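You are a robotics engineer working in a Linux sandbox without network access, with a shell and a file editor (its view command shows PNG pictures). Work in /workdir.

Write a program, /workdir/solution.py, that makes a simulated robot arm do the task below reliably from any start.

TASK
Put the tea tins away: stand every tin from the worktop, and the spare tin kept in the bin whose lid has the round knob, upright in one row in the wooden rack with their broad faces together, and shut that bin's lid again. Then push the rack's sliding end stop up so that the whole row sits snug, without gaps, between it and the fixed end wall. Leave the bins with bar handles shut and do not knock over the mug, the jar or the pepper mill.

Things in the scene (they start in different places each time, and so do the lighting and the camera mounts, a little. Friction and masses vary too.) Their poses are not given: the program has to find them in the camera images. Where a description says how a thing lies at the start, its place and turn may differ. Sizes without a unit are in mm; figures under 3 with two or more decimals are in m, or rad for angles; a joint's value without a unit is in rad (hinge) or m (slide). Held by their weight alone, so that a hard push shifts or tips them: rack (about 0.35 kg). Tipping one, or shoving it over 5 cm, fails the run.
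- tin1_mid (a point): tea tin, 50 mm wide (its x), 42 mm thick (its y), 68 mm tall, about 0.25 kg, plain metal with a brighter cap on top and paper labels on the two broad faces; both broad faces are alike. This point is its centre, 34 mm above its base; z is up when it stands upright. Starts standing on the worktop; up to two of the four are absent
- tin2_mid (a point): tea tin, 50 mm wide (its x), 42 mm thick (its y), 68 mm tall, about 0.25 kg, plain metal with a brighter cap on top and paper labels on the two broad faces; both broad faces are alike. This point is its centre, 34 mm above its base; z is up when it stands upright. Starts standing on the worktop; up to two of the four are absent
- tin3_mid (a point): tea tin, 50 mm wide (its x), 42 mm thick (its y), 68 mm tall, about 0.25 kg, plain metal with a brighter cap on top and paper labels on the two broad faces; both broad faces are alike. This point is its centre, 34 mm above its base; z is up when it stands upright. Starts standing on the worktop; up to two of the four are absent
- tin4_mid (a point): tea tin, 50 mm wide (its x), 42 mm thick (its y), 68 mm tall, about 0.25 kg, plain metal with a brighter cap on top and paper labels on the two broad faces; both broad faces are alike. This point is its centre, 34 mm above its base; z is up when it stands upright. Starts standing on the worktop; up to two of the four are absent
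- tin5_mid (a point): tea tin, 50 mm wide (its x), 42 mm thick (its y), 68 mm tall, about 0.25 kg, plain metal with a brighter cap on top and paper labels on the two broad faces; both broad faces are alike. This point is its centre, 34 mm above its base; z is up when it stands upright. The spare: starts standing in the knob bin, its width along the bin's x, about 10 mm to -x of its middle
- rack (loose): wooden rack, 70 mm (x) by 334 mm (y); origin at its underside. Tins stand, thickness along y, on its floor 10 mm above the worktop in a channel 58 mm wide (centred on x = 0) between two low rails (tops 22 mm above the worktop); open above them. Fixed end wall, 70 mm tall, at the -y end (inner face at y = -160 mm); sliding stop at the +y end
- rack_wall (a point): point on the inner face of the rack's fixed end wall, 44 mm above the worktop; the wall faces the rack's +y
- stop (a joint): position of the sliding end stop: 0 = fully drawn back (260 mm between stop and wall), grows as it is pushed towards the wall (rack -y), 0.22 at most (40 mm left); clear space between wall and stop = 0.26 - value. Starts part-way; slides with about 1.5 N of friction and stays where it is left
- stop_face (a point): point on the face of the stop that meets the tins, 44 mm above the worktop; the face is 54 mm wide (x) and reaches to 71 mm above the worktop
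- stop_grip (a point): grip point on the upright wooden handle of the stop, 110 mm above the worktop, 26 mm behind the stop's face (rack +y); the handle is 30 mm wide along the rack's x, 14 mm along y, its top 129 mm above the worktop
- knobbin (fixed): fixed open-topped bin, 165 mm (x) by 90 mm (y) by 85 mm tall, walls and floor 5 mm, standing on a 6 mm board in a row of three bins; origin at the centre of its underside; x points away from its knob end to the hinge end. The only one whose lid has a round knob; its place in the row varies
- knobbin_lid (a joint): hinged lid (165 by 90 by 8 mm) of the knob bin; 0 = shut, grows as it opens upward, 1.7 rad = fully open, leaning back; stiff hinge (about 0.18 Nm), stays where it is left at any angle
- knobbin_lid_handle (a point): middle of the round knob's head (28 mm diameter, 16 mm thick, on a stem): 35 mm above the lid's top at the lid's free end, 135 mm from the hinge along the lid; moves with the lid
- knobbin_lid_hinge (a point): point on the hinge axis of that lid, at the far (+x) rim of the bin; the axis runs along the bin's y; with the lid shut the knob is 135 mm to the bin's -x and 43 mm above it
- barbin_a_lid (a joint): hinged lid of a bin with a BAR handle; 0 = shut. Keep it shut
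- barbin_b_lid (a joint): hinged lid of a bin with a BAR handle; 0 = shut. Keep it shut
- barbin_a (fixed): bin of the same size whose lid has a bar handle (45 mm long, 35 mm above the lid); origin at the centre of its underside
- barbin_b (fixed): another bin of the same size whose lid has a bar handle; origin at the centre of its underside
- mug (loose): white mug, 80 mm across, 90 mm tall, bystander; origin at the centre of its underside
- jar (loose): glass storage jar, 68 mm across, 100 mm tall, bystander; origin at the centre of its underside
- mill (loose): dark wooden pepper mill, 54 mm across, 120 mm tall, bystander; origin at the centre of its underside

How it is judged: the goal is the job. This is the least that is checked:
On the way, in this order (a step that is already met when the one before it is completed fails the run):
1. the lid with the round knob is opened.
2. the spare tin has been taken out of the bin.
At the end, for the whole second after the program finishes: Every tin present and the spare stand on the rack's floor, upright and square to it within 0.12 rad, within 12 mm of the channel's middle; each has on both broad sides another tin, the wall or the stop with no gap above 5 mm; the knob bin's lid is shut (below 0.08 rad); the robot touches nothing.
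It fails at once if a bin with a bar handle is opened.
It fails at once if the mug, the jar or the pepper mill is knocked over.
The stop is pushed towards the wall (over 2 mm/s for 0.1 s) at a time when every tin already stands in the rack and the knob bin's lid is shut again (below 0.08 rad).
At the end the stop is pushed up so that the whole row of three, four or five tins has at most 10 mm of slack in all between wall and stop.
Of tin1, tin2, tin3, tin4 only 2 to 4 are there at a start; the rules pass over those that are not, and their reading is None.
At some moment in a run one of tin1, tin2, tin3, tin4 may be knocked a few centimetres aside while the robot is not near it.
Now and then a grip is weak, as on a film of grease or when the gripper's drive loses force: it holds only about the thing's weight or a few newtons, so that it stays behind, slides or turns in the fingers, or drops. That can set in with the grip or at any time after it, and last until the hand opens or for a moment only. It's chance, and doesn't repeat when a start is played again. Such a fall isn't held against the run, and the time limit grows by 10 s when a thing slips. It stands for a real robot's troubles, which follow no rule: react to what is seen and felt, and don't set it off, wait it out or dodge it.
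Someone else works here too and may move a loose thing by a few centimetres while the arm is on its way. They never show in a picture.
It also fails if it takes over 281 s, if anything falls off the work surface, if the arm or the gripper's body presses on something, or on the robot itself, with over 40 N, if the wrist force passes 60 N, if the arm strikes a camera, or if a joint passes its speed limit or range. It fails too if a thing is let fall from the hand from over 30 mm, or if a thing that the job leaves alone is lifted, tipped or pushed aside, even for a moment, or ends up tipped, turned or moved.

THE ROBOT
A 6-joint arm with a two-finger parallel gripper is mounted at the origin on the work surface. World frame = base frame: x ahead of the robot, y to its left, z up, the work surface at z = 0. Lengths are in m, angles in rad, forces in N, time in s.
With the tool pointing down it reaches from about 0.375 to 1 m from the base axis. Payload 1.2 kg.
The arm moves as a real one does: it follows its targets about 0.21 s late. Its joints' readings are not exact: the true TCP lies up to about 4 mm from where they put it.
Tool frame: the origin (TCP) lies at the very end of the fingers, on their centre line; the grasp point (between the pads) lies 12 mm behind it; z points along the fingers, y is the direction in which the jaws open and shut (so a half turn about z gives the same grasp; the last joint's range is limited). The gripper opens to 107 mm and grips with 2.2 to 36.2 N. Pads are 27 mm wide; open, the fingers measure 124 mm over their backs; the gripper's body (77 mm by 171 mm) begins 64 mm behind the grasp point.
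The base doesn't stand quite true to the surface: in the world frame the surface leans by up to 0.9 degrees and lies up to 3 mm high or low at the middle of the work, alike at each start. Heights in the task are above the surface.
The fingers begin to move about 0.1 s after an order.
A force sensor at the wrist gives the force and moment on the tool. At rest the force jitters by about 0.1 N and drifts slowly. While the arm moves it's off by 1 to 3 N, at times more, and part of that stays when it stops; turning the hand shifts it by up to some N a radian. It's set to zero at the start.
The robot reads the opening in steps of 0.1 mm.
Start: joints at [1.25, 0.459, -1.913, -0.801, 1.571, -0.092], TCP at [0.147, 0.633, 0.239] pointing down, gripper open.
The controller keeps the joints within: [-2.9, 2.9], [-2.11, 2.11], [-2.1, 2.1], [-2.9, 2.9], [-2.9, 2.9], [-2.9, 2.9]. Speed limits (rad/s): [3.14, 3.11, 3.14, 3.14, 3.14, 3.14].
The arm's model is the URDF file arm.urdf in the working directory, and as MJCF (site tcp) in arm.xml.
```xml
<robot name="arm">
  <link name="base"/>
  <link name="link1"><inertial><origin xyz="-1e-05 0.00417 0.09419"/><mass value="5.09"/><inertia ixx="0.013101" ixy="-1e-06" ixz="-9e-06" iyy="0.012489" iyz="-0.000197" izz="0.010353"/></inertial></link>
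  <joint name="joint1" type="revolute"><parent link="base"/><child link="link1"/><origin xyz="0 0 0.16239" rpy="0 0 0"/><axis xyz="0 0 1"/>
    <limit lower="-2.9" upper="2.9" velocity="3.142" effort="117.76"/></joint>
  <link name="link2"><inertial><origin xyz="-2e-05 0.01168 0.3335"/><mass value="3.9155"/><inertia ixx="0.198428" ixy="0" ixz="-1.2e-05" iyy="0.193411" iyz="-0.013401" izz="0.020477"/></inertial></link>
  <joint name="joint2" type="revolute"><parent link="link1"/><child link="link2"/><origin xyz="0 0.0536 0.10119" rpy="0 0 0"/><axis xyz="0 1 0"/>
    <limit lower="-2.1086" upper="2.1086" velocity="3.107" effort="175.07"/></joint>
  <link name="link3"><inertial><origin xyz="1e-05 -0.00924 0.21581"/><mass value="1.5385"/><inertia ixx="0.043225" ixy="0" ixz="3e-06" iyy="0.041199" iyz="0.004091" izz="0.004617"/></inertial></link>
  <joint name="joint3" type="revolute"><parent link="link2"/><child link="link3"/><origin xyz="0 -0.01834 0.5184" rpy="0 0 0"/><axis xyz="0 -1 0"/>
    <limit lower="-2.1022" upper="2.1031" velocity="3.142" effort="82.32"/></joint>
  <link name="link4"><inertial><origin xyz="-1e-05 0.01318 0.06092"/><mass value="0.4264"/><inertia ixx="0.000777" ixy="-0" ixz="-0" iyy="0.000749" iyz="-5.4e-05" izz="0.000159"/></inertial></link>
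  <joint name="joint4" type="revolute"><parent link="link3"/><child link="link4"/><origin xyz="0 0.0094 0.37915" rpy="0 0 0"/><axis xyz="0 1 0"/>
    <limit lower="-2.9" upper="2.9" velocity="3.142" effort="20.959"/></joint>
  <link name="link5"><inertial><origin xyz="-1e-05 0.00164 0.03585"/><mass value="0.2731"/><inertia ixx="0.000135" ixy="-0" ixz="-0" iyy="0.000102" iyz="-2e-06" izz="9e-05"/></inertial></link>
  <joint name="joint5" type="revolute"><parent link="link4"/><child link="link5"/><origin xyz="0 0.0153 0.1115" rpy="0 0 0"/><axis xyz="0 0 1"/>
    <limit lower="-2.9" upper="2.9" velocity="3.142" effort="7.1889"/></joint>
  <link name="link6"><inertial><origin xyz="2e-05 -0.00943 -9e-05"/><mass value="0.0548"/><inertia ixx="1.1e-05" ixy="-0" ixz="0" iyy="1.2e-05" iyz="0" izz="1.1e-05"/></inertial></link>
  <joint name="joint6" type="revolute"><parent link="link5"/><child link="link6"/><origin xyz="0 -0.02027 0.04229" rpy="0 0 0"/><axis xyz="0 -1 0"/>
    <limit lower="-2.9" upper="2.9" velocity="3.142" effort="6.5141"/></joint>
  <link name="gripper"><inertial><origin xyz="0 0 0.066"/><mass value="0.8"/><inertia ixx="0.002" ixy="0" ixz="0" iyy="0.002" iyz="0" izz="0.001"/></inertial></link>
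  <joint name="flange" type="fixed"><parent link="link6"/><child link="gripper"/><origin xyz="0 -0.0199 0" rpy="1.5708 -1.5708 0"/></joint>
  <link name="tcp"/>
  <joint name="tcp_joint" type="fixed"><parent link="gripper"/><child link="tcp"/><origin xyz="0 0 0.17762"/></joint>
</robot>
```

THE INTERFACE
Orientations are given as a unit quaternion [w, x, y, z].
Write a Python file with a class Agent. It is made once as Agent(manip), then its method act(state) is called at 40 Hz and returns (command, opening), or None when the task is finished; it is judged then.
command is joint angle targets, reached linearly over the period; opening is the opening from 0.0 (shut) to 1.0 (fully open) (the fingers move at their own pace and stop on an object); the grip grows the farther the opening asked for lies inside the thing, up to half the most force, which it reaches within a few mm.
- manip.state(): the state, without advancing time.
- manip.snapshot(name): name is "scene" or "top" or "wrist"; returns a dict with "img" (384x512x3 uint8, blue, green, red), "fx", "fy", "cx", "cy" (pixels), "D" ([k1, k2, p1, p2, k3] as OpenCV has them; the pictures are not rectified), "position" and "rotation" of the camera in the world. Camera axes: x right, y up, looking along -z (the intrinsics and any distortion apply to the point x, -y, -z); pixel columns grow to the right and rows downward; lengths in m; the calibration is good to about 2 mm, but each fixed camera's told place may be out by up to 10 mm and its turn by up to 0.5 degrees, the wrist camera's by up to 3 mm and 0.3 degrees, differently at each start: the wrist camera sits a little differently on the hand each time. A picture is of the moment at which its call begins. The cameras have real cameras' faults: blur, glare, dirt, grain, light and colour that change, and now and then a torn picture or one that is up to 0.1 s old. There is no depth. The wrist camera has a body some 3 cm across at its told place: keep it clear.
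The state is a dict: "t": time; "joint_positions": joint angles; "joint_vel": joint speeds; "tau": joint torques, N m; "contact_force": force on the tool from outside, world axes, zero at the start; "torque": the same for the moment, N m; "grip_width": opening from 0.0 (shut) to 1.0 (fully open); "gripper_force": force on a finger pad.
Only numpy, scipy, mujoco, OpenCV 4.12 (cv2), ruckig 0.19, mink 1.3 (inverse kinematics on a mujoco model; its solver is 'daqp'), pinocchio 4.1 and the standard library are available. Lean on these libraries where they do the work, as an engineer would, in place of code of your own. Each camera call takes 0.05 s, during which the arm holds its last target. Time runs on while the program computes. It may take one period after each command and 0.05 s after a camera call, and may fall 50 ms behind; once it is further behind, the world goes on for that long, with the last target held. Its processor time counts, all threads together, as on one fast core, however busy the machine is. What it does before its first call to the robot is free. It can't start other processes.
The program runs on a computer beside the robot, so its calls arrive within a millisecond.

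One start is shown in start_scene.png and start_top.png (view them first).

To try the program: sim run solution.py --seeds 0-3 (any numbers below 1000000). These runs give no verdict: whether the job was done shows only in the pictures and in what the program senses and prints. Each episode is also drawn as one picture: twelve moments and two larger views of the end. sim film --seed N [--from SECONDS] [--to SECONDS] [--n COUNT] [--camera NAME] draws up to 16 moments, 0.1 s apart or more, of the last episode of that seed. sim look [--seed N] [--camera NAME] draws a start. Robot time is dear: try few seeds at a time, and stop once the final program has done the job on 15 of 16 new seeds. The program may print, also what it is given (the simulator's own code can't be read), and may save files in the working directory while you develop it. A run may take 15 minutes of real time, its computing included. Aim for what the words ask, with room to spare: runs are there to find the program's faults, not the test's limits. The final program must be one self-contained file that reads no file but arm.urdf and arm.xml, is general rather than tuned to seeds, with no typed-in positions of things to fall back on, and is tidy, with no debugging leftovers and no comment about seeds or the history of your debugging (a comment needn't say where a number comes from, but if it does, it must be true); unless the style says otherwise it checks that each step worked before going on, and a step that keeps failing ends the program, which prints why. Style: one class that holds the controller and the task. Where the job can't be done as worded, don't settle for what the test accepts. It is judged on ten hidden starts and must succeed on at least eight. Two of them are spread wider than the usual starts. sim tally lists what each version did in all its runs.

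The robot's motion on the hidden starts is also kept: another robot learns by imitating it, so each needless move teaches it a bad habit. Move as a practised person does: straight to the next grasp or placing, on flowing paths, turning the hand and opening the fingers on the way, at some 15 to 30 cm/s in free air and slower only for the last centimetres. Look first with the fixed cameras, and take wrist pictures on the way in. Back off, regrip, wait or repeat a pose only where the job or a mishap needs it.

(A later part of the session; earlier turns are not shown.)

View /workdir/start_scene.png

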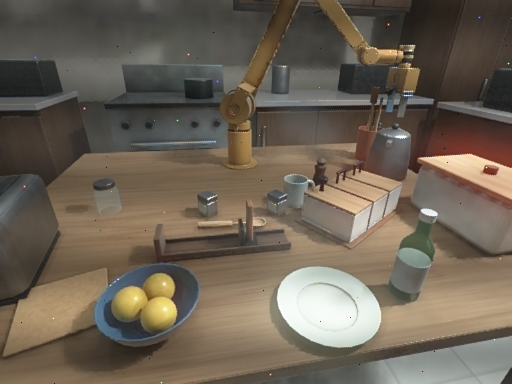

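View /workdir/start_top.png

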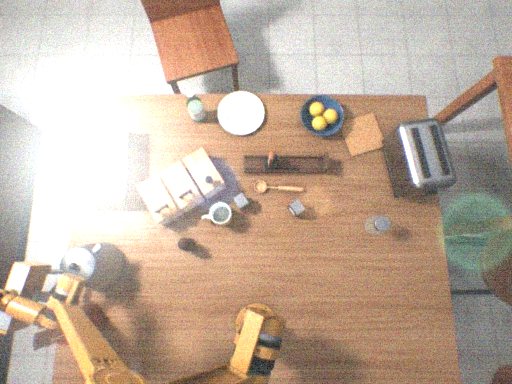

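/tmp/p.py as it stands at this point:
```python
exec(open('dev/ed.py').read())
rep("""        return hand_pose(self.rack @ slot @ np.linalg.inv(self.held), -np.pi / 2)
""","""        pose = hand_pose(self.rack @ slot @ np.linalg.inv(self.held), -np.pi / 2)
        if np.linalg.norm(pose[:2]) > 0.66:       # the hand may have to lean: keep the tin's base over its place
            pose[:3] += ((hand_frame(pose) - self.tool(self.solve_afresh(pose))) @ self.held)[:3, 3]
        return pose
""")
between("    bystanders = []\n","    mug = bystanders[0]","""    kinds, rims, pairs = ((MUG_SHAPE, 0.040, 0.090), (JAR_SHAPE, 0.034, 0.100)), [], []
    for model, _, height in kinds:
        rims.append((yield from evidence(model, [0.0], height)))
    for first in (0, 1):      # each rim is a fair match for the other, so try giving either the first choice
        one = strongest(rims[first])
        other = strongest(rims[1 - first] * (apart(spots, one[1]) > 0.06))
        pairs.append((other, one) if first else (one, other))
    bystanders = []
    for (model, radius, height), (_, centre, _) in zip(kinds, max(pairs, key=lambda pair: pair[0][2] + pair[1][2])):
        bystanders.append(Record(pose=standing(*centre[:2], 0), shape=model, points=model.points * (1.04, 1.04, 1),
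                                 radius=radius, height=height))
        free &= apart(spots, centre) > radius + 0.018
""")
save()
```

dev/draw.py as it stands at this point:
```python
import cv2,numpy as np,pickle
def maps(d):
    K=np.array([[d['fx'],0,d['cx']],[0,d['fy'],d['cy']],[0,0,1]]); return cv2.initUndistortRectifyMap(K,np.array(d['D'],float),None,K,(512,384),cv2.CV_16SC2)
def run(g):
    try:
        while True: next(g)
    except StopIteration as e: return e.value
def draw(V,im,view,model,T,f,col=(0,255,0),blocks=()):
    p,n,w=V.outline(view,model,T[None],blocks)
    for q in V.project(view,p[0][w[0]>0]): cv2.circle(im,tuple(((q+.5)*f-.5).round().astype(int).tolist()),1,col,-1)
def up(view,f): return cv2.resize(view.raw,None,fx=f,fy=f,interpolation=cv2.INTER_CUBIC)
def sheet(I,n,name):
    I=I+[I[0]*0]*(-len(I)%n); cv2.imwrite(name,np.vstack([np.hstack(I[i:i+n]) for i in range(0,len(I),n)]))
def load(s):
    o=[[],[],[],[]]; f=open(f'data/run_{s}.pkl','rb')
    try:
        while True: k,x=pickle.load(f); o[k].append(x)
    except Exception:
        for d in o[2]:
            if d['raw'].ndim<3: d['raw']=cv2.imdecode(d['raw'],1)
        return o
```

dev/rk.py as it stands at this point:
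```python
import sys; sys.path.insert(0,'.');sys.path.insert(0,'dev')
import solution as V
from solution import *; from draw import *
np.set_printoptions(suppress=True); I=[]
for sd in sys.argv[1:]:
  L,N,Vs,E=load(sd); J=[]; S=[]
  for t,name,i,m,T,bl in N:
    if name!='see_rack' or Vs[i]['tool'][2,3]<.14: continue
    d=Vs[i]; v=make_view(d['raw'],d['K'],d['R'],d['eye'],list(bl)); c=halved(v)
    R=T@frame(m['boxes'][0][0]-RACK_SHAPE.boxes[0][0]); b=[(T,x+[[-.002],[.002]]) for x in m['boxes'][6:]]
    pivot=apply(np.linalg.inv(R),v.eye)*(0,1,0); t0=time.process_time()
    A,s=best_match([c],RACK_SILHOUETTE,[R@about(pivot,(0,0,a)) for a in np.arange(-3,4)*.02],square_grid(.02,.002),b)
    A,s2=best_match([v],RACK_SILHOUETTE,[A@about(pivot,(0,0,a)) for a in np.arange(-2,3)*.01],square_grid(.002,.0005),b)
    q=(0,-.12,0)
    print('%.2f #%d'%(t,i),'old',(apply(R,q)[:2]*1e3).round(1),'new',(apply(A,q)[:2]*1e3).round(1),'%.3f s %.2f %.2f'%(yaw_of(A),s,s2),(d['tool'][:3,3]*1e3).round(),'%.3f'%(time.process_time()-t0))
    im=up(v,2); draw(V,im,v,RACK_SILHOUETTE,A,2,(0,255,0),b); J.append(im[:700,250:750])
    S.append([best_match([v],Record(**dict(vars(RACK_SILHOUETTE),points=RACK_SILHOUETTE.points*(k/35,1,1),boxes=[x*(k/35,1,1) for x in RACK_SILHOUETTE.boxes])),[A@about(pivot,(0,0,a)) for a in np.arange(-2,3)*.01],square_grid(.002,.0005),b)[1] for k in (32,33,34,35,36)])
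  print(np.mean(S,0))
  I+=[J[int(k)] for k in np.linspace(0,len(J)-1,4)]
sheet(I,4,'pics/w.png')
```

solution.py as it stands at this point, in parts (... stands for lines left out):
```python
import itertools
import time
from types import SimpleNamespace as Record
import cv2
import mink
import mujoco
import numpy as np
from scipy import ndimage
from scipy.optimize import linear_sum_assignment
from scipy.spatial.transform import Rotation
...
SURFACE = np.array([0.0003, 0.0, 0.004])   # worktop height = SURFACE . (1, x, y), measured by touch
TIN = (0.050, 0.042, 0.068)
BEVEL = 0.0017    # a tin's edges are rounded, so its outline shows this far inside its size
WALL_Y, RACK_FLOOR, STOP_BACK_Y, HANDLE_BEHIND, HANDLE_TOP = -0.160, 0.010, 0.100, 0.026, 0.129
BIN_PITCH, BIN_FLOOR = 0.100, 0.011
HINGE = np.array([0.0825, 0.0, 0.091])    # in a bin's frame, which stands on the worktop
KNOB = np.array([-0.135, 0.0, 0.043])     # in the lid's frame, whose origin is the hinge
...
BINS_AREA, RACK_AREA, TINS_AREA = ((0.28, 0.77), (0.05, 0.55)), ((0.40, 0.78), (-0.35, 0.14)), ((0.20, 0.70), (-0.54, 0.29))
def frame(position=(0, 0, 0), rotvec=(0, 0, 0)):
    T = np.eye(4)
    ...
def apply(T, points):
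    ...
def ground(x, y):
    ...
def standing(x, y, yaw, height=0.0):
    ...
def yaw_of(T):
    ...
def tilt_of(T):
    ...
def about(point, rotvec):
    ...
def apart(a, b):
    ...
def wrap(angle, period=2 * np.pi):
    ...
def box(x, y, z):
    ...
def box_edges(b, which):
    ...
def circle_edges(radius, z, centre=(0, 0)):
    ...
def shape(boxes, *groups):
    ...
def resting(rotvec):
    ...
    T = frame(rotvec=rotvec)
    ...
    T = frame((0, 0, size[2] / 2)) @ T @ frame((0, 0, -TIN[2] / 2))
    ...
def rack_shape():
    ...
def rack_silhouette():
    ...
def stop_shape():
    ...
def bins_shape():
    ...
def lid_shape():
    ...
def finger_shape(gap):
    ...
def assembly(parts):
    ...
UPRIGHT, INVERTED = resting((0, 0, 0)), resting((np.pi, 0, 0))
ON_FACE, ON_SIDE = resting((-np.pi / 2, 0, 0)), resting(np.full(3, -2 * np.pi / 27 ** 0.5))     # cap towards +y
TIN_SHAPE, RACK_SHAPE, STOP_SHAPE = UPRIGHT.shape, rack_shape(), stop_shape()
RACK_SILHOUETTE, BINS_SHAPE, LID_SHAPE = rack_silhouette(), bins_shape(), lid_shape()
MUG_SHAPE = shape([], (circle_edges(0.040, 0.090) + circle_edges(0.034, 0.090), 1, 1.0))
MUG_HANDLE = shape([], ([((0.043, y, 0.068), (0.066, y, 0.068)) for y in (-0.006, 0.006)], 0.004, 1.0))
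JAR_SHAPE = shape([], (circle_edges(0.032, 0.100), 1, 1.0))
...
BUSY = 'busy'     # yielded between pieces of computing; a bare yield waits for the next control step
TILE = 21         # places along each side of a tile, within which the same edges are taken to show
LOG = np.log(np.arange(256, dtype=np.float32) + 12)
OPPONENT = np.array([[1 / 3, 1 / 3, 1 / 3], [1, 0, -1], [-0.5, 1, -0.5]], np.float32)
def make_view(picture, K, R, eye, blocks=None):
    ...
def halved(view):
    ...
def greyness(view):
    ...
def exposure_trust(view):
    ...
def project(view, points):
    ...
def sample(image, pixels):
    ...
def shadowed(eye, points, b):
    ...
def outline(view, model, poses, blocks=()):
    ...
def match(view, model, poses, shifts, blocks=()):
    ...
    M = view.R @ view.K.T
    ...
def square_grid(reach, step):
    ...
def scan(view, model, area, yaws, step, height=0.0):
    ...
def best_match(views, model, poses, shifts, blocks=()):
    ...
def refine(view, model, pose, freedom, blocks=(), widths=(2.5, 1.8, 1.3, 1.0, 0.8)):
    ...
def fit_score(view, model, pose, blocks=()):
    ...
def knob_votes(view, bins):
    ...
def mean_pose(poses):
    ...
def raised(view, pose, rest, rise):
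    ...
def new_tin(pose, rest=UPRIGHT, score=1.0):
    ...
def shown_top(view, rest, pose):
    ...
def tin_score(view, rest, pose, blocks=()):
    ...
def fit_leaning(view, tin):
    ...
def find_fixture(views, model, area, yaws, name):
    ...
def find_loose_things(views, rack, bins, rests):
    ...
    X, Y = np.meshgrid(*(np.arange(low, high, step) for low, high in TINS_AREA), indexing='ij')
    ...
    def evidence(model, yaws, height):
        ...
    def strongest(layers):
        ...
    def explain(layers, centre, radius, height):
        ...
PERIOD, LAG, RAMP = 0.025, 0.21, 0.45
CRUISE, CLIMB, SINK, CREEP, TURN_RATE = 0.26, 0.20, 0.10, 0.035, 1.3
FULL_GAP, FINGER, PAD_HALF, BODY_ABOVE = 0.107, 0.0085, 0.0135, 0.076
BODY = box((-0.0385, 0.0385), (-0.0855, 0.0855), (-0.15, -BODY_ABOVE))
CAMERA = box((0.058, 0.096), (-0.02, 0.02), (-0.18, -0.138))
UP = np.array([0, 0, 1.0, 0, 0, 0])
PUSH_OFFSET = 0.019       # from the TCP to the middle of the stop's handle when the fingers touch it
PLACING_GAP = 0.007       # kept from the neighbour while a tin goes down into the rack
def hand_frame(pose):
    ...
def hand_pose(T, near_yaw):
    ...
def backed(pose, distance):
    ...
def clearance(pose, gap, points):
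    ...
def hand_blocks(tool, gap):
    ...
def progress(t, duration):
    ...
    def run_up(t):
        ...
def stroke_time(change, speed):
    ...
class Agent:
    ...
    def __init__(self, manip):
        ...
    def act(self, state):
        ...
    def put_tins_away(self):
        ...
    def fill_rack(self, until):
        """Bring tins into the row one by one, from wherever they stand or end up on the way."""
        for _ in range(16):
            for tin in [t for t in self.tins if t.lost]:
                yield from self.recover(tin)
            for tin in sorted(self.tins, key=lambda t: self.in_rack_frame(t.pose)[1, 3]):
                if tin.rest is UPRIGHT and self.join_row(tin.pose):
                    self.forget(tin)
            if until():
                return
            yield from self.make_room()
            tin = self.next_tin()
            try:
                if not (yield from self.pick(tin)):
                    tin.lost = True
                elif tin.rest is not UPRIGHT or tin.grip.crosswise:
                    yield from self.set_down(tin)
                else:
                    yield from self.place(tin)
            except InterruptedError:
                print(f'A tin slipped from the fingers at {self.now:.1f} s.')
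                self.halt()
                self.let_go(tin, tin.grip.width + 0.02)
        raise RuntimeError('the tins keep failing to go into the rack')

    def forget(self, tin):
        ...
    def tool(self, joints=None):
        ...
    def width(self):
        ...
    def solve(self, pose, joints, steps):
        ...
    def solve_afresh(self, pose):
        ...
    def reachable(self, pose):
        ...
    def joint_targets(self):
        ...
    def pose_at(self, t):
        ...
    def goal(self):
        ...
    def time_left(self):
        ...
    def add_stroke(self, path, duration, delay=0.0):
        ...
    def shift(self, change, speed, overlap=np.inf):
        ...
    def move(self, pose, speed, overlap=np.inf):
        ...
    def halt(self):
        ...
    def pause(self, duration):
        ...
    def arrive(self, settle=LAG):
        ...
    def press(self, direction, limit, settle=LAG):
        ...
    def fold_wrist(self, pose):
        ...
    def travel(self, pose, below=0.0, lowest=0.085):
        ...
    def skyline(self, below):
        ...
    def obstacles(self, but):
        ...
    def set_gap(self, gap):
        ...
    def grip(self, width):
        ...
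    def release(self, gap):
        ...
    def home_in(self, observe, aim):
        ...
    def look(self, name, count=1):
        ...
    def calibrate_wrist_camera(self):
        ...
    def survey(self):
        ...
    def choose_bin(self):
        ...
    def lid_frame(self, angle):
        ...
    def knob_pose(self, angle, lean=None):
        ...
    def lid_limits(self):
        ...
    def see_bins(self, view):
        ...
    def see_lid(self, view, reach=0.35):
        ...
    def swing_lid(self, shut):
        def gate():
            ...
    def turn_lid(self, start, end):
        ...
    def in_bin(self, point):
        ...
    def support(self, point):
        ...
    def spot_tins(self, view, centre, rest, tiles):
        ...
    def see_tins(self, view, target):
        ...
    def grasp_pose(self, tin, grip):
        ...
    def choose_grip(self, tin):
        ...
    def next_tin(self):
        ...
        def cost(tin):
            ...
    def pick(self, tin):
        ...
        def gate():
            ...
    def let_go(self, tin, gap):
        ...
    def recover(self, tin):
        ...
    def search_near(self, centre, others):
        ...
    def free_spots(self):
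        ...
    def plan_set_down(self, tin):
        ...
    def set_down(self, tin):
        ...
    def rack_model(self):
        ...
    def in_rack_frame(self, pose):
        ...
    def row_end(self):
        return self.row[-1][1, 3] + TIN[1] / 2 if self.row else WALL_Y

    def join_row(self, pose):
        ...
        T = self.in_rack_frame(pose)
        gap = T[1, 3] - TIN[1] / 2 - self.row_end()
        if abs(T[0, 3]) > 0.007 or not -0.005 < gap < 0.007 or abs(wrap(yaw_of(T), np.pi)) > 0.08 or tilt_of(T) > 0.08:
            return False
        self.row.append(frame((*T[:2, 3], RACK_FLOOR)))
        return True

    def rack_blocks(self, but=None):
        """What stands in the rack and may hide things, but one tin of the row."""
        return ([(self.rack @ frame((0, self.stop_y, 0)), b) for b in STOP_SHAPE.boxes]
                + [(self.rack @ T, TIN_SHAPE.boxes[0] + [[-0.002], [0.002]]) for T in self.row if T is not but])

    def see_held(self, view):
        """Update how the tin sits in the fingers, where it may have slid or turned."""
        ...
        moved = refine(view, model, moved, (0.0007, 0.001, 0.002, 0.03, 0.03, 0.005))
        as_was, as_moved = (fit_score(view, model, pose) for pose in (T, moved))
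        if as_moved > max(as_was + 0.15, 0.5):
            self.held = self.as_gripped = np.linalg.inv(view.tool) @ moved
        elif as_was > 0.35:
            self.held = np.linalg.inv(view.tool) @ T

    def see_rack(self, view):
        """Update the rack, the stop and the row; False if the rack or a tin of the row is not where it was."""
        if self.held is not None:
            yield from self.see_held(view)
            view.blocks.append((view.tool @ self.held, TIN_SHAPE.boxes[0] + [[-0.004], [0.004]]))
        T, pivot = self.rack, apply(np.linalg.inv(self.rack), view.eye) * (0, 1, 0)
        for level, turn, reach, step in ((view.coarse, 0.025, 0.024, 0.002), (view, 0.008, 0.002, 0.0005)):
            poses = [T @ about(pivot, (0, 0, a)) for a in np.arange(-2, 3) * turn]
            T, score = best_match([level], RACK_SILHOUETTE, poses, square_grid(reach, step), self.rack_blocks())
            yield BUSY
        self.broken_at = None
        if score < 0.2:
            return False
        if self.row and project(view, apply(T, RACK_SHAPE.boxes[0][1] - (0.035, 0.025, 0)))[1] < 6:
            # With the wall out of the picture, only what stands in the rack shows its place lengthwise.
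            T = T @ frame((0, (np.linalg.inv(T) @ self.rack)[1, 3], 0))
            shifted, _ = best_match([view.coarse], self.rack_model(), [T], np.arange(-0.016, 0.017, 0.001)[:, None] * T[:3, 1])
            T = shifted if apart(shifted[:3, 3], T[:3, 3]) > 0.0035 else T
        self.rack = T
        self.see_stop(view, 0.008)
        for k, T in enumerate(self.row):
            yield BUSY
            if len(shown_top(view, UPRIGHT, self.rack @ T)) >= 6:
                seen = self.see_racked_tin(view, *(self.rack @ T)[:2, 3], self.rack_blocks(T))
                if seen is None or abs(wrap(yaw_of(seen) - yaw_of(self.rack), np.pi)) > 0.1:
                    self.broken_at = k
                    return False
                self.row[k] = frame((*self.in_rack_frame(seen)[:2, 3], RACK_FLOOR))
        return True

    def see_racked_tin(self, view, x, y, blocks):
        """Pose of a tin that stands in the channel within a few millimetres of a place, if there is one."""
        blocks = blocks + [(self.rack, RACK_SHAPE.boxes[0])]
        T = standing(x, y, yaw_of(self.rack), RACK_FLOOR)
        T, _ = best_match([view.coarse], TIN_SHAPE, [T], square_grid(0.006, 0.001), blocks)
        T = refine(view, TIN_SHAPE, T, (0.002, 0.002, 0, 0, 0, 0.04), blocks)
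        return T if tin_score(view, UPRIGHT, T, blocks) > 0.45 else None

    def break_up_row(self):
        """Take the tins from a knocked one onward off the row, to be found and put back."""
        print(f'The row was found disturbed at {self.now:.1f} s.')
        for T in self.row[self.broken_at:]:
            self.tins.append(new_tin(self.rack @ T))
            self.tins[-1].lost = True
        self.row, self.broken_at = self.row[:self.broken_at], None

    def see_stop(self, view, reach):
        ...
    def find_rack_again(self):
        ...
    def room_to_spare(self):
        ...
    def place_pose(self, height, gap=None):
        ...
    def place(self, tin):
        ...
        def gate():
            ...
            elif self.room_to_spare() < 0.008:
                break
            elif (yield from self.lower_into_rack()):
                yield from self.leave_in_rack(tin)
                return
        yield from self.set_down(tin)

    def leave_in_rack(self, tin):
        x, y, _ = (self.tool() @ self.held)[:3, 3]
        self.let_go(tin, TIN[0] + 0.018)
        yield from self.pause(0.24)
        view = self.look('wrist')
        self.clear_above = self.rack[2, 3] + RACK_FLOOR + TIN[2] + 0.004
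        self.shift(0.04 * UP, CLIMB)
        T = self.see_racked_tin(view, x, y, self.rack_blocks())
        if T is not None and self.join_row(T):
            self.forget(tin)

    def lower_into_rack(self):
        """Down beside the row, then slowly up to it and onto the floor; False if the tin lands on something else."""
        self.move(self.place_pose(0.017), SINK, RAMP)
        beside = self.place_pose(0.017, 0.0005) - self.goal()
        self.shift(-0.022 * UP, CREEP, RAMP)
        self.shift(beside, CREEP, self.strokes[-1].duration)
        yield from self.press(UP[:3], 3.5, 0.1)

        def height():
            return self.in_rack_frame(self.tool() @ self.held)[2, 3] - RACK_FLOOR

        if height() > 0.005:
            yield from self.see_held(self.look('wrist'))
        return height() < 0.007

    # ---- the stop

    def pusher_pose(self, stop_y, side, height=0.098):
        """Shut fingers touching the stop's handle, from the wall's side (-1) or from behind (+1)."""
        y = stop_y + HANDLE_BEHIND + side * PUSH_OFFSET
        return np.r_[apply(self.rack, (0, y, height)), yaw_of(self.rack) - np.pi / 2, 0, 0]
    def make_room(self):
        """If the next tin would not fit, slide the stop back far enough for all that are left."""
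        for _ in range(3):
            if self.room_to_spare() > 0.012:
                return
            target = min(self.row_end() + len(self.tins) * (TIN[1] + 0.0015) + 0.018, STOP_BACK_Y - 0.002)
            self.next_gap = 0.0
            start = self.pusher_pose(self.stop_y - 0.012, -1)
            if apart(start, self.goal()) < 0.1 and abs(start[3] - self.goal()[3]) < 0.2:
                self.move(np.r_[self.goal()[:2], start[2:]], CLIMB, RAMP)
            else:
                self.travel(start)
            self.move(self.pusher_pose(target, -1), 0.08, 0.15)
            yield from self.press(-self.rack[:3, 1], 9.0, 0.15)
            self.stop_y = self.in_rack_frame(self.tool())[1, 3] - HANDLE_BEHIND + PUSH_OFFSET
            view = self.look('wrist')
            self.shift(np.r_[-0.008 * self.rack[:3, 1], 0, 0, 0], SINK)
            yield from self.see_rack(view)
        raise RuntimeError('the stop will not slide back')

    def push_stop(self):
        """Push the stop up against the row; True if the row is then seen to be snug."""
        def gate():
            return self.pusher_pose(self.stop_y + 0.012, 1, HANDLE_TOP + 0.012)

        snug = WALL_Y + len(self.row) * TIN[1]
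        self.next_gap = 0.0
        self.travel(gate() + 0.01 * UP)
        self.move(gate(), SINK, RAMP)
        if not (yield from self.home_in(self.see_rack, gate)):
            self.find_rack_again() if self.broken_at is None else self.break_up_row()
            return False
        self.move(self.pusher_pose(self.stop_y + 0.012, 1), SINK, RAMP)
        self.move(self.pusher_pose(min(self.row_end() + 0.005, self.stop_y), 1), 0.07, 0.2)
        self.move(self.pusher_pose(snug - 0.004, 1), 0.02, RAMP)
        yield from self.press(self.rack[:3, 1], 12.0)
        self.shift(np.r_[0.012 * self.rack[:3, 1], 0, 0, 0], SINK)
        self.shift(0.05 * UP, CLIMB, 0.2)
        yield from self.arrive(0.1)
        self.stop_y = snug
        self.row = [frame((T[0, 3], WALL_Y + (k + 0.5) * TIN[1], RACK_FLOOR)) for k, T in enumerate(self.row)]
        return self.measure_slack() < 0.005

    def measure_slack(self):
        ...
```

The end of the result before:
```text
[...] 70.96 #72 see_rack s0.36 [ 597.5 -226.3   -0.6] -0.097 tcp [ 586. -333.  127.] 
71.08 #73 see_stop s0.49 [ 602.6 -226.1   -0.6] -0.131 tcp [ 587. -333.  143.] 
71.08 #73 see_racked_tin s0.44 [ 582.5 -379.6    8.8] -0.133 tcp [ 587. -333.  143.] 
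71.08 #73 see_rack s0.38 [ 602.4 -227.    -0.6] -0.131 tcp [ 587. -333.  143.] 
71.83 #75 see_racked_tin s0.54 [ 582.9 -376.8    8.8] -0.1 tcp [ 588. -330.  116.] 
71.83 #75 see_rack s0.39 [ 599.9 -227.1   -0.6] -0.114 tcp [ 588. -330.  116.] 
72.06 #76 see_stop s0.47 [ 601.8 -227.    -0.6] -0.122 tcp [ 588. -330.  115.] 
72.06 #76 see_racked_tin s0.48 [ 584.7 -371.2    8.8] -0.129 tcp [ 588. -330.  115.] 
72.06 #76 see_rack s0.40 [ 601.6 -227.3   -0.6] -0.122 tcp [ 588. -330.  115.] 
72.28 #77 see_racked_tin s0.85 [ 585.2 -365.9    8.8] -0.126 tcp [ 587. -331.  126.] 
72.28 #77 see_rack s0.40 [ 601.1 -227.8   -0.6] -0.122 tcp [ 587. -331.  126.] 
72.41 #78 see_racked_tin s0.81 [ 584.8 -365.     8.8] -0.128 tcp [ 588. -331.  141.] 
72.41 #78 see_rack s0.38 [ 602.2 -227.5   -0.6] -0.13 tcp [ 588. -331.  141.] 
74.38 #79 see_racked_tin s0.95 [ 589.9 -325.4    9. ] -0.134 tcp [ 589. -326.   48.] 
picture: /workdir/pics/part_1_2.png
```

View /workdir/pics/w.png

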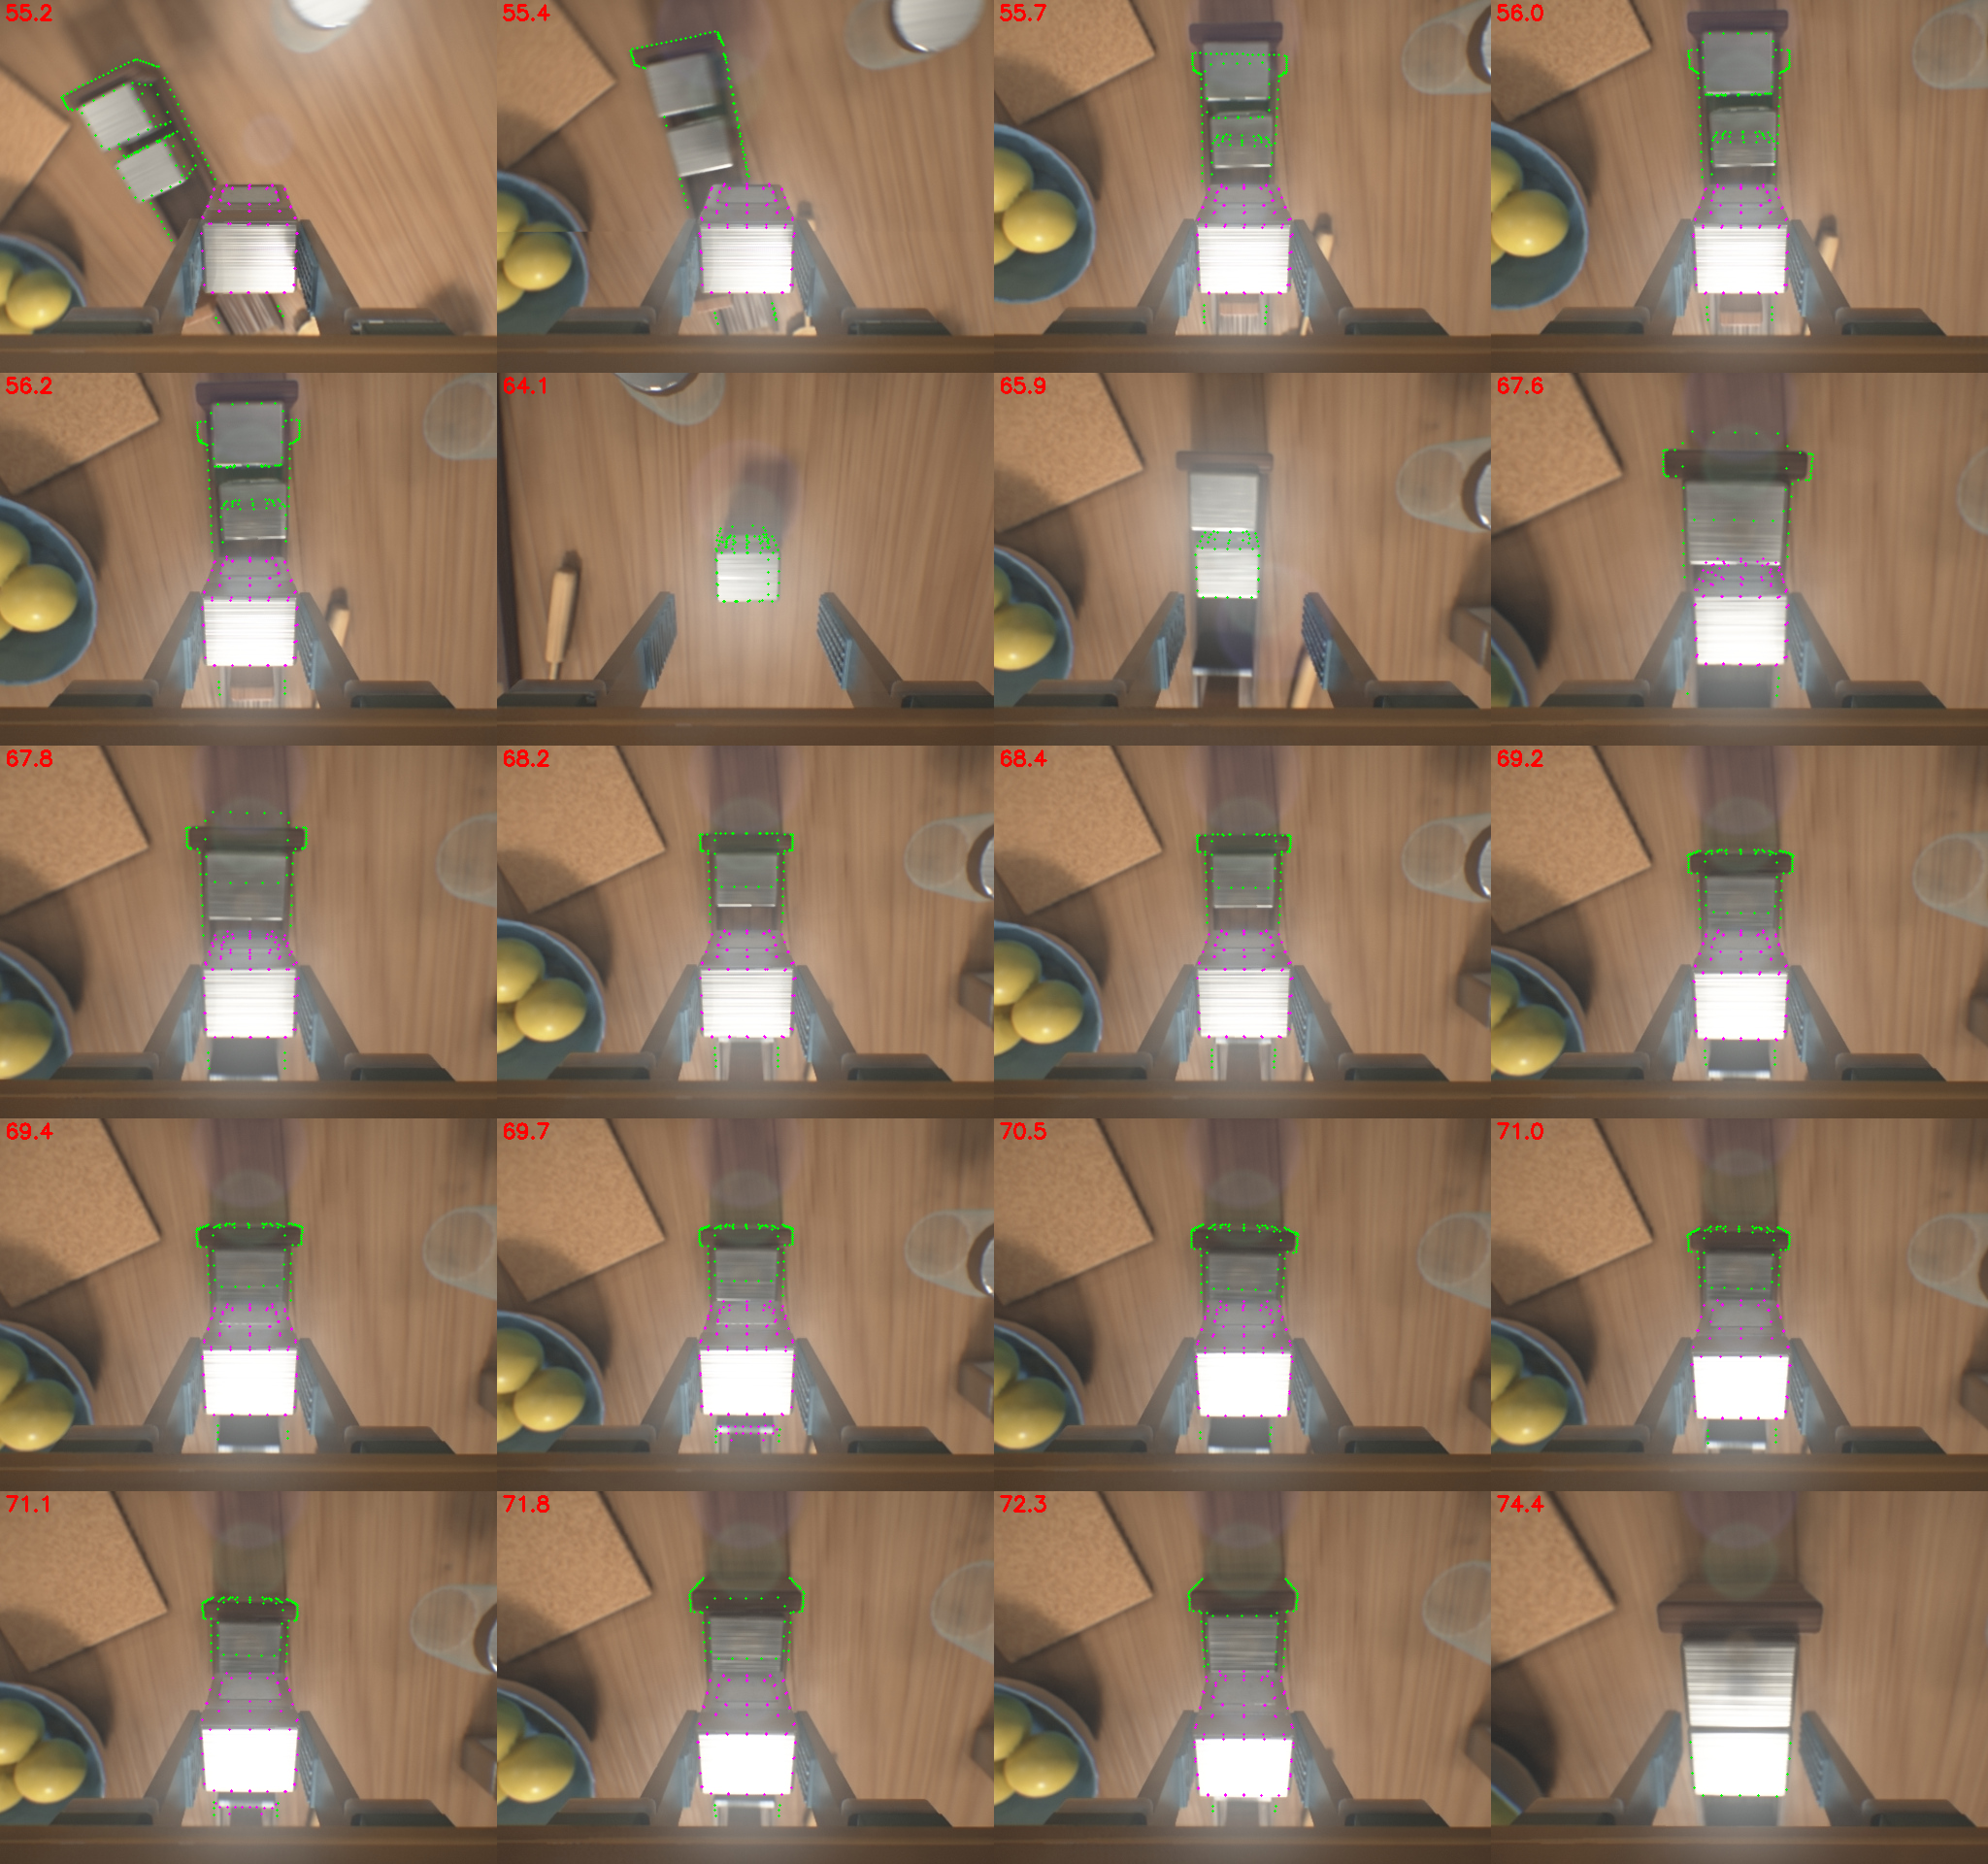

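```bash
cd /workdir; export OPENBLAS_NUM_THREADS=1; cp data/run_2.pkl data/run_902.pkl; cp data/run_1.pkl data/run_911.pkl; cat > /tmp/p.py <<'E'
exec(open('dev/ed.py').read())
between("    def see_rack(","    def break_up_row",'''    def fit_rack(self, view):
        """The rack's pose in a wrist picture, by its silhouette and the edges of it and all that it holds."""
        T, model, blocks = self.rack, self.rack_model(), self.rack_blocks()
        pivot = apply(np.linalg.inv(T), view.eye) * (0, 1, 0)
        for level, turn, reach, step in ((view.coarse, 0.025, 0.024, 0.002), (view, 0.008, 0.002, 0.0005)):
            turns, shifts = np.arange(-2, 3) * turn, square_grid(reach, step)
            poses = [T @ about(pivot, (0, 0, a)) for a in turns]
            scores = match(level, RACK_SILHOUETTE, poses, shifts, blocks) + 0.7 * match(level, model, poses, shifts)
            scores -= np.abs(turns)[:, None] + 4 * np.linalg.norm(shifts, axis=1)
            k, m = np.unravel_index(scores.argmax(), scores.shape)
            T = frame(shifts[m]) @ poses[k]
            yield BUSY
        along = (np.linalg.inv(T) @ self.rack)[1, 3]
        if abs(along) < 0.004 and project(view, apply(T, RACK_SHAPE.boxes[0][1] - (0.035, 0.025, 0)))[1] < 6:
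            T = T @ frame((0, along, 0))      # with the wall out of the picture, little shows the place lengthwise
        return T if scores[k, m] > 0.35 else None

    def see_rack(self, view):
        """Update the rack, the stop and the row; False, with nothing changed, if the picture does not bear them out."""
        if self.held is not None:
            yield from self.see_held(view)
            view.blocks.append((view.tool @ self.held, TIN_SHAPE.boxes[0] + [[-0.004], [0.004]]))
        self.broken_at = None
        rack = yield from self.fit_rack(view)
        if rack is None:
            return False
        row = []
        for k, T in enumerate(self.row):
            first = (row[-1][1, 3] + TIN[1] if row else WALL_Y + TIN[1] / 2) - 0.004
            T = frame((0, max(first - T[1, 3], 0), 0)) @ T
            if len(shown_top(view, UPRIGHT, rack @ T)) >= 6:
                T = self.see_racked_tin(view, rack, row, np.arange(first, T[1, 3] + 0.05, 0.001))
                if T is None:
                    self.broken_at = k
                    return False
            row.append(T)
            yield BUSY
        self.rack, self.row = rack, row
        self.see_stop(view, 0.008)
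        return True

    def see_racked_tin(self, view, rack, row, ys):
        """In the rack's frame, the first tin that stands in the channel at one of the places ys, if there is one."""
        blocks = [(rack, RACK_SHAPE.boxes[0])] + [(rack @ T, TIN_SHAPE.boxes[0] + [[-0.002], [0.002]]) for T in row]
        for part in np.array_split(ys, max(len(ys) // 13, 1)):
            poses = [rack @ frame((0, part.mean(), RACK_FLOOR), (0, 0, a)) for a in (-0.14, -0.07, 0, 0.07, 0.14)]
            shifts = np.array([(x, y, 0) for x in np.arange(-0.005, 0.006, 0.001) for y in part - part.mean()])
            T, _ = best_match([view.coarse], TIN_SHAPE, poses, shifts @ rack[:3, :3].T, blocks)
            T = refine(view, TIN_SHAPE, T, (0.002, 0.002, 0, 0, 0, 0.04), blocks)
            if tin_score(view, UPRIGHT, T, blocks) > 0.55:
                return np.linalg.inv(rack) @ T
        return None

''')
rep('''    def rack_blocks(self, but=None):
        """What stands in the rack and may hide things, but one tin of the row."""''','''    def rack_blocks(self):
        """What stands in the rack and may hide things."""''')
rep(" for T in self.row if T is not but])"," for T in self.row])")
rep('''        return self.row[-1][1, 3] + TIN[1] / 2 if self.row else WALL_Y
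''','''        if not self.row:
            return WALL_Y
        return self.row[-1][1, 3] + TIN[1] / 2 + TIN[0] / 2 * max(abs(self.row[-1][1, 0]) - 0.04, 0)

    def row_gaps(self):
        return np.diff([WALL_Y - TIN[1] / 2] + [T[1, 3] for T in self.row]) - TIN[1]

    def close_up_row(self, gap):
        """Note that the row has been pushed together."""
        self.row = [frame((T[0, 3], WALL_Y + k * (TIN[1] + gap) + TIN[1] / 2, RACK_FLOOR)) for k, T in enumerate(self.row)]
''')
rep("        self.row = [frame((T[0, 3], WALL_Y + (k + 0.5) * TIN[1], RACK_FLOOR)) for k, T in enumerate(self.row)]\n","        self.close_up_row(0.0)\n")
between("    def leave_in_rack(","        def height():",'''    def leave_in_rack(self, tin):
        ys = self.in_rack_frame(self.tool() @ self.held)[1, 3] + np.arange(-0.006, 0.0065, 0.001)
        self.let_go(tin, TIN[0] + 0.018)
        yield from self.pause(0.24)
        view = self.look('wrist')
        self.clear_above = self.rack[2, 3] + RACK_FLOOR + TIN[2] + 0.004
        self.shift(0.04 * UP, CLIMB)
        T = self.see_racked_tin(view, self.rack, self.row, ys)
        if T is not None and self.join_row(self.rack @ T):
            self.forget(tin)

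    def lower_into_rack(self):
        """Down beside the row, then slowly up to it and onto the floor; False if the tin lands on something else."""
        self.move(self.place_pose(0.017), SINK, RAMP)
        if self.row_end() - WALL_Y - len(self.row) * (TIN[1] + 0.001) > 0.008:
            # A knocked tin has left a gap: slide it back with the one in the hand.
            if (yield from self.press(UP[:3], 3.5, 0.0)):
                return False
            self.close_up_row(0.001)
            self.move(self.place_pose(0.017, 0.0), 0.05)
            yield from self.press(self.rack[:3, 1], 12.0, 0.0)
        beside = self.place_pose(0.017, 0.0005) - self.goal()
        self.shift(-0.022 * UP, CREEP, RAMP)
        self.shift(beside, CREEP, self.strokes[-1].duration)
        yield from self.press(UP[:3], 3.5, 0.1)

''')
rep('''            target = min(self.row_end()''','''            if self.row_end() + TIN[1] + 0.016 > STOP_BACK_Y and self.row_gaps().max() > 0.007:
                self.broken_at = int(self.row_gaps().argmax())
                return self.break_up_row()
            target = min(self.row_end()''')
rep('''            yield from self.make_room()
            tin = self.next_tin()
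''','''            yield from self.make_room()
            tin = self.next_tin()
''')
save()
E
python /tmp/p.py
cat > dev/rk.py <<'E'
import sys; sys.path.insert(0,'.');sys.path.insert(0,'dev')
import solution as V
from solution import *; from draw import *
np.set_printoptions(suppress=True)
ts=V.tin_score; S=[]
def tsc(view,rest,pose,blocks=()):
    r=ts(view,rest,pose,blocks); S.append('%.2f/%.2f'%(r,fit_score(view,rest.shape,pose,blocks))); return r
V.tin_score=tsc
L,N,Vs,E=load(sys.argv[1]); a=Agent(None); last=-9
for t,name,i,m,T,bl in N:
    if name!='see_rack' or not float(sys.argv[2])<t<float(sys.argv[3]): continue
    d=Vs[i]; v=make_view(d['raw'],d['K'],d['R'],d['eye'],list(d['blocks'][:5])); v.coarse=halved(v); v.tool=d['tool']
    if t-last>2: a.rack,a.row,a.stop_y=d['rack'],d['row'],d['stop_y']; a.held=a.as_gripped=d['held']; print()
    last=t; S.clear(); t0=time.process_time(); r=run(a.see_rack(v))
    print('%.2f'%t,r,a.broken_at,(apply(a.rack,(0,-.1,0))[:2]*1e3).round(1),'%.3f'%yaw_of(a.rack),[(round(T[0,3]*1e3),round(T[1,3]*1e3)) for T in a.row],round(a.stop_y*1e3),*S,'cpu %.3f'%(time.process_time()-t0))
E
python dev/rk.py 902 0 57; python dev/rk.py 911 0 46; python dev/rk.py 11 0 99; python dev/rk.py 6 0 99
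```

```text

15.83 True None [ 591.7 -327.8] -0.099 [] -2 cpu 0.028
16.03 True None [ 593.3 -326.8] -0.107 [] -2 cpu 0.025
16.16 True None [ 593.8 -326.3] -0.107 [] -2 cpu 0.024

30.31 True None [ 590.5 -327.5] -0.116 [(0, -138)] -2 0.82/0.82 cpu 0.034
30.51 True None [ 592.2 -329.5] -0.108 [(-1, -136)] -2 0.94/0.94 cpu 0.033
30.63 True None [ 593.2 -329.5] -0.108 [(-1, -137)] -2 0.94/0.94 cpu 0.033

37.93 True None [ 591.7 -329.8] -0.107 [(-1, -137)] 1 0.86/0.86 cpu 0.036
38.11 True None [ 592.2 -329.3] -0.107 [(0, -137)] 1 0.88/0.88 cpu 0.037
38.23 True None [ 593.2 -328.8] -0.115 [(-1, -138)] 4 0.87/0.87 cpu 0.035
38.36 True None [ 593.6 -329.8] -0.107 [(-1, -137)] 3 0.83/0.83 cpu 0.034
38.51 True None [ 593.6 -329.3] -0.107 [(-1, -137)] -5 0.83/0.83 cpu 0.034
38.63 True None [ 594.1 -329.3] -0.107 [(-1, -137)] 2 0.82/0.82 cpu 0.034
38.76 True None [ 594.1 -329.3] -0.107 [(-1, -137)] 2 0.81/0.81 cpu 0.034
38.88 True None [ 594.1 -329.3] -0.107 [(-1, -137)] 2 0.82/0.82 cpu 0.034

55.28 True None [ 586.7 -326.2] -0.124 [(-1, -137), (-3, -86)] 1 0.81/0.81 0.86/0.86 cpu 0.044
55.51 True None [ 587.2 -326.2] -0.124 [(1, -137), (-2, -87)] 1 0.86/0.86 0.76/0.76 cpu 0.047
55.66 True None [ 587.9 -326.2] -0.132 [(1, -137), (-3, -86)] 1 0.87/0.87 0.80/0.80 cpu 0.041
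55.81 True None [ 588.7 -326.3] -0.124 [(0, -137), (-3, -86)] 1 0.90/0.90 0.80/0.80 cpu 0.042
55.96 True None [ 588.7 -326.3] -0.124 [(0, -137), (-3, -88)] 1 0.91/0.91 0.78/0.78 cpu 0.043
56.11 True None [ 589.1 -326.4] -0.124 [(0, -137), (-3, -87)] 1 0.92/0.92 0.75/0.75 cpu 0.042
56.26 True None [ 588.2 -326.3] -0.099 [(0, -137), (-2, -87)] 1 0.93/0.93 0.80/0.80 cpu 0.041

15.18 True None [ 659.  -205.6] 0.094 [] 28 cpu 0.027
15.38 True None [ 659.5 -206.1] 0.094 [] 28 cpu 0.025

29.20 True None [ 658.5 -205.6] 0.102 [(-1, -136)] 28 0.69/0.69 cpu 0.034
29.45 True None [ 663.9 -206.2] 0.118 [(1, -138)] 28 0.69/0.69 cpu 0.034

35.40 True None [ 658.1 -206.1] 0.093 [(-1, -139), (1, -95)] 28 0.80/0.80 0.70/0.70 cpu 0.043
35.62 True None [ 657.9 -206.2] 0.101 [(0, -138), (2, -95)] 28 0.89/0.89 0.74/0.74 cpu 0.043

42.73 False 2 [ 657.8 -206.2] 0.102 [(0, -138), (2, -95), (0, -52)] 28 0.72/0.72 0.70/0.70 -0.09/0.31 0.16/0.25 0.00/0.82 0.00/0.82 cpu 0.063
42.92 False 2 [ 657.8 -206.2] 0.102 [(0, -138), (2, -95), (0, -52)] 28 0.87/0.87 0.87/0.87 0.24/0.64 0.00/0.36 0.00/0.80 0.00/0.81 cpu 0.064
43.08 False 2 [ 657.8 -206.2] 0.102 [(0, -138), (2, -95), (0, -52)] 28 0.84/0.84 0.94/0.94 0.18/0.58 0.18/0.27 0.00/0.82 0.00/0.84 cpu 0.056
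43.23 False 2 [ 657.8 -206.2] 0.102 [(0, -138), (2, -95), (0, -52)] 28 0.61/0.70 0.94/0.94 0.36/0.76 0.19/0.28 0.00/0.83 0.00/0.83 cpu 0.055
44.00 False 2 [ 657.8 -206.2] 0.102 [(0, -138), (2, -95), (0, -52)] 28 0.93/0.93 0.11/0.51 0.00/0.23 0.00/0.34 0.00/0.67 cpu 0.049
44.25 False 2 [ 657.8 -206.2] 0.102 [(0, -138), (2, -95), (0, -52)] 28 0.93/0.93 0.14/0.54 0.00/0.19 0.00/0.38 0.00/0.71 cpu 0.049
44.50 False 2 [ 657.8 -206.2] 0.102 [(0, -138), (2, -95), (0, -52)] 28 0.94/0.94 0.19/0.59 0.00/0.23 0.00/0.41 0.00/0.77 cpu 0.049
44.65 False 1 [ 657.8 -206.2] 0.102 [(0, -138), (2, -95), (0, -52)] 28 0.55/0.64 0.33/0.42 0.43/0.43 0.94/0.94 0.25/0.65 0.21/0.33 0.00/0.78 cpu 0.057
44.80 False 2 [ 657.8 -206.2] 0.102 [(0, -138), (2, -95), (0, -52)] 28 0.61/0.70 0.94/0.94 0.29/0.69 0.23/0.32 0.00/0.83 0.00/0.83 cpu 0.054
44.95 False 2 [ 657.8 -206.2] 0.102 [(0, -138), (2, -95), (0, -52)] 28 0.61/0.70 0.94/0.94 0.26/0.66 0.26/0.35 0.00/0.81 0.00/0.83 cpu 0.055
45.10 False 2 [ 657.8 -206.2] 0.102 [(0, -138), (2, -95), (0, -52)] 28 0.55/0.64 0.94/0.94 0.31/0.71 0.24/0.33 0.00/0.54 0.00/0.79 cpu 0.054
45.25 False 2 [ 657.8 -206.2] 0.102 [(0, -138), (2, -95), (0, -52)] 28 0.93/0.93 0.28/0.68 -0.28/0.21 0.00/0.43 0.00/0.82 cpu 0.050

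15.83 True None [ 589.5 -313.3] -0.126 [] 46 cpu 0.029
16.03 True None [ 590.4 -313.2] -0.118 [] 46 cpu 0.028

31.23 True None [ 587.6 -312.4] -0.127 [(0, -138)] 46 0.78/0.78 cpu 0.036
31.46 True None [ 590.1 -312.9] -0.127 [(-2, -138)] 46 0.94/0.94 cpu 0.035

37.53 True None [ 588.7 -312.9] -0.119 [(-3, -138), (-3, -95)] 46 0.73/0.73 0.83/0.83 cpu 0.045
37.73 True None [ 588.8 -312.9] -0.127 [(-1, -138), (-1, -95)] 46 0.88/0.88 0.93/0.93 cpu 0.048

44.68 True None [ 589.1 -312.7] -0.135 [(-2, -138), (-2, -95), (0, -52)] 46 0.71/0.71 0.82/0.82 cpu 0.048
44.93 True None [ 589.7 -312.8] -0.127 [(-2, -138), (-2, -95), (0, -52)] 46 0.77/0.77 0.87/0.87 cpu 0.049
45.18 True None [ 588.3 -312.8] -0.119 [(0, -138), (0, -95), (-1, -51)] 46 0.87/0.87 0.93/0.93 0.87/0.87 cpu 0.056
45.33 True None [ 588.9 -312.8] -0.110 [(-2, -138), (-1, -95), (-1, -51)] 46 0.88/0.88 0.95/0.95 0.91/0.91 cpu 0.051
45.48 True None [ 589.7 -312.9] -0.119 [(-1, -137), (-1, -94), (-2, -51)] 46 0.71/0.77 0.94/0.94 0.88/0.88 cpu 0.046

49.58 True None [ 589.2 -313.4] -0.120 [(0, -137), (-1, -94), (-2, -51), (-1, -7)] 75 0.96/0.96 cpu 0.032

57.83 True None [ 588.4 -312.3] -0.137 [(-1, -138), (-1, -95), (-3, -52), (-2, -9)] 74 0.71/0.71 0.84/0.84 0.88/0.88 0.92/0.92 cpu 0.062
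58.03 True None [ 588.2 -312.3] -0.129 [(-1, -138), (-2, -95), (-2, -52), (-1, -9)] 74 0.90/0.90 0.95/0.95 0.94/0.94 cpu 0.056

60.66 True None [ 589.7 -313. ] -0.121 [(-1, -137), (-2, -95), (-2, -51), (-1, -8), (-1, 35)] 75 0.95/0.95 0.93/0.93 0.94/0.94 cpu 0.049
60.88 True None [ 589.2 -312.9] -0.121 [(-1, -137), (-1, -94), (-2, -51), (-1, -8), (-1, 35)] 75 0.60/0.69 0.97/0.97 0.93/0.93 0.87/0.93 cpu 0.050
61.03 True None [ 589.2 -312.9] -0.121 [(-1, -137), (-1, -94), (-2, -51), (-1, -8), (-1, 35)] 75 0.95/0.95 0.96/0.96 0.95/0.95 cpu 0.049
61.18 True None [ 588.6 -312.8] -0.121 [(-1, -137), (-1, -94), (-2, -51), (-1, -8), (-1, 35)] 76 0.69/0.78 0.95/0.95 0.92/0.92 cpu 0.049

15.36 True None [ 570.3 -221.7] -0.035 [] -38 cpu 0.027
15.56 True None [ 571.8 -221.2] -0.035 [] -38 cpu 0.025

30.01 True None [ 569.3 -222.2] -0.035 [(0, -136)] -38 0.72/0.72 cpu 0.035
30.26 True None [ 569.3 -222.7] -0.035 [(0, -135)] -38 0.89/0.89 cpu 0.035
30.38 True None [ 570.8 -223.2] -0.035 [(-1, -135)] -38 0.92/0.92 cpu 0.034

35.58 True None [ 569.6 -223.1] -0.034 [(-1, -134), (1, -93)] 76 cpu 0.020

40.53 True None [ 568.1 -222.6] -0.034 [(0, -136), (0, -93)] 76 0.61/0.61 0.68/0.68 cpu 0.046
40.78 True None [ 568.6 -222.1] -0.034 [(1, -136), (1, -94)] 76 0.84/0.84 0.82/0.82 cpu 0.046
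40.93 True None [ 569.7 -222.2] -0.042 [(0, -136), (0, -93)] 76 0.91/0.91 0.90/0.90 cpu 0.046

46.98 True None [ 569.3 -223.2] -0.035 [(-2, -135), (-2, -93), (0, -50)] 77 0.67/0.67 0.60/0.60 0.56/0.65 cpu 0.049
47.18 True None [ 568.8 -223.2] -0.035 [(0, -134), (0, -93), (1, -50)] 77 0.84/0.84 0.80/0.80 0.68/0.74 cpu 0.055
47.33 True None [ 569.8 -223.2] -0.035 [(-1, -135), (-1, -92), (-1, -50)] 77 0.88/0.88 0.92/0.92 0.82/0.82 cpu 0.045

54.36 True None [ 568.8 -223.2] -0.042 [(0, -135), (0, -93), (0, -50), (-1, -7)] 77 0.76/0.76 0.74/0.74 0.65/0.65 0.71/0.74 cpu 0.060
54.56 True None [ 568.3 -223.1] -0.042 [(0, -135), (0, -93), (0, -49), (0, -7)] 77 0.85/0.85 0.84/0.84 0.64/0.70 cpu 0.054

57.21 True None [ 569.7 -222.7] -0.035 [(0, -135), (0, -93), (0, -50), (-1, -8), (-1, 35)] 77 0.93/0.93 0.84/0.84 0.89/0.89 cpu 0.050
57.43 True None [ 569.7 -222.7] -0.035 [(0, -135), (-1, -50), (-1, -7), (-1, 35), (-1, 73)] 77 0.54/0.63 0.29/0.29 0.46/0.46 0.92/0.92 0.79/0.79 0.82/0.88 cpu 0.056
```

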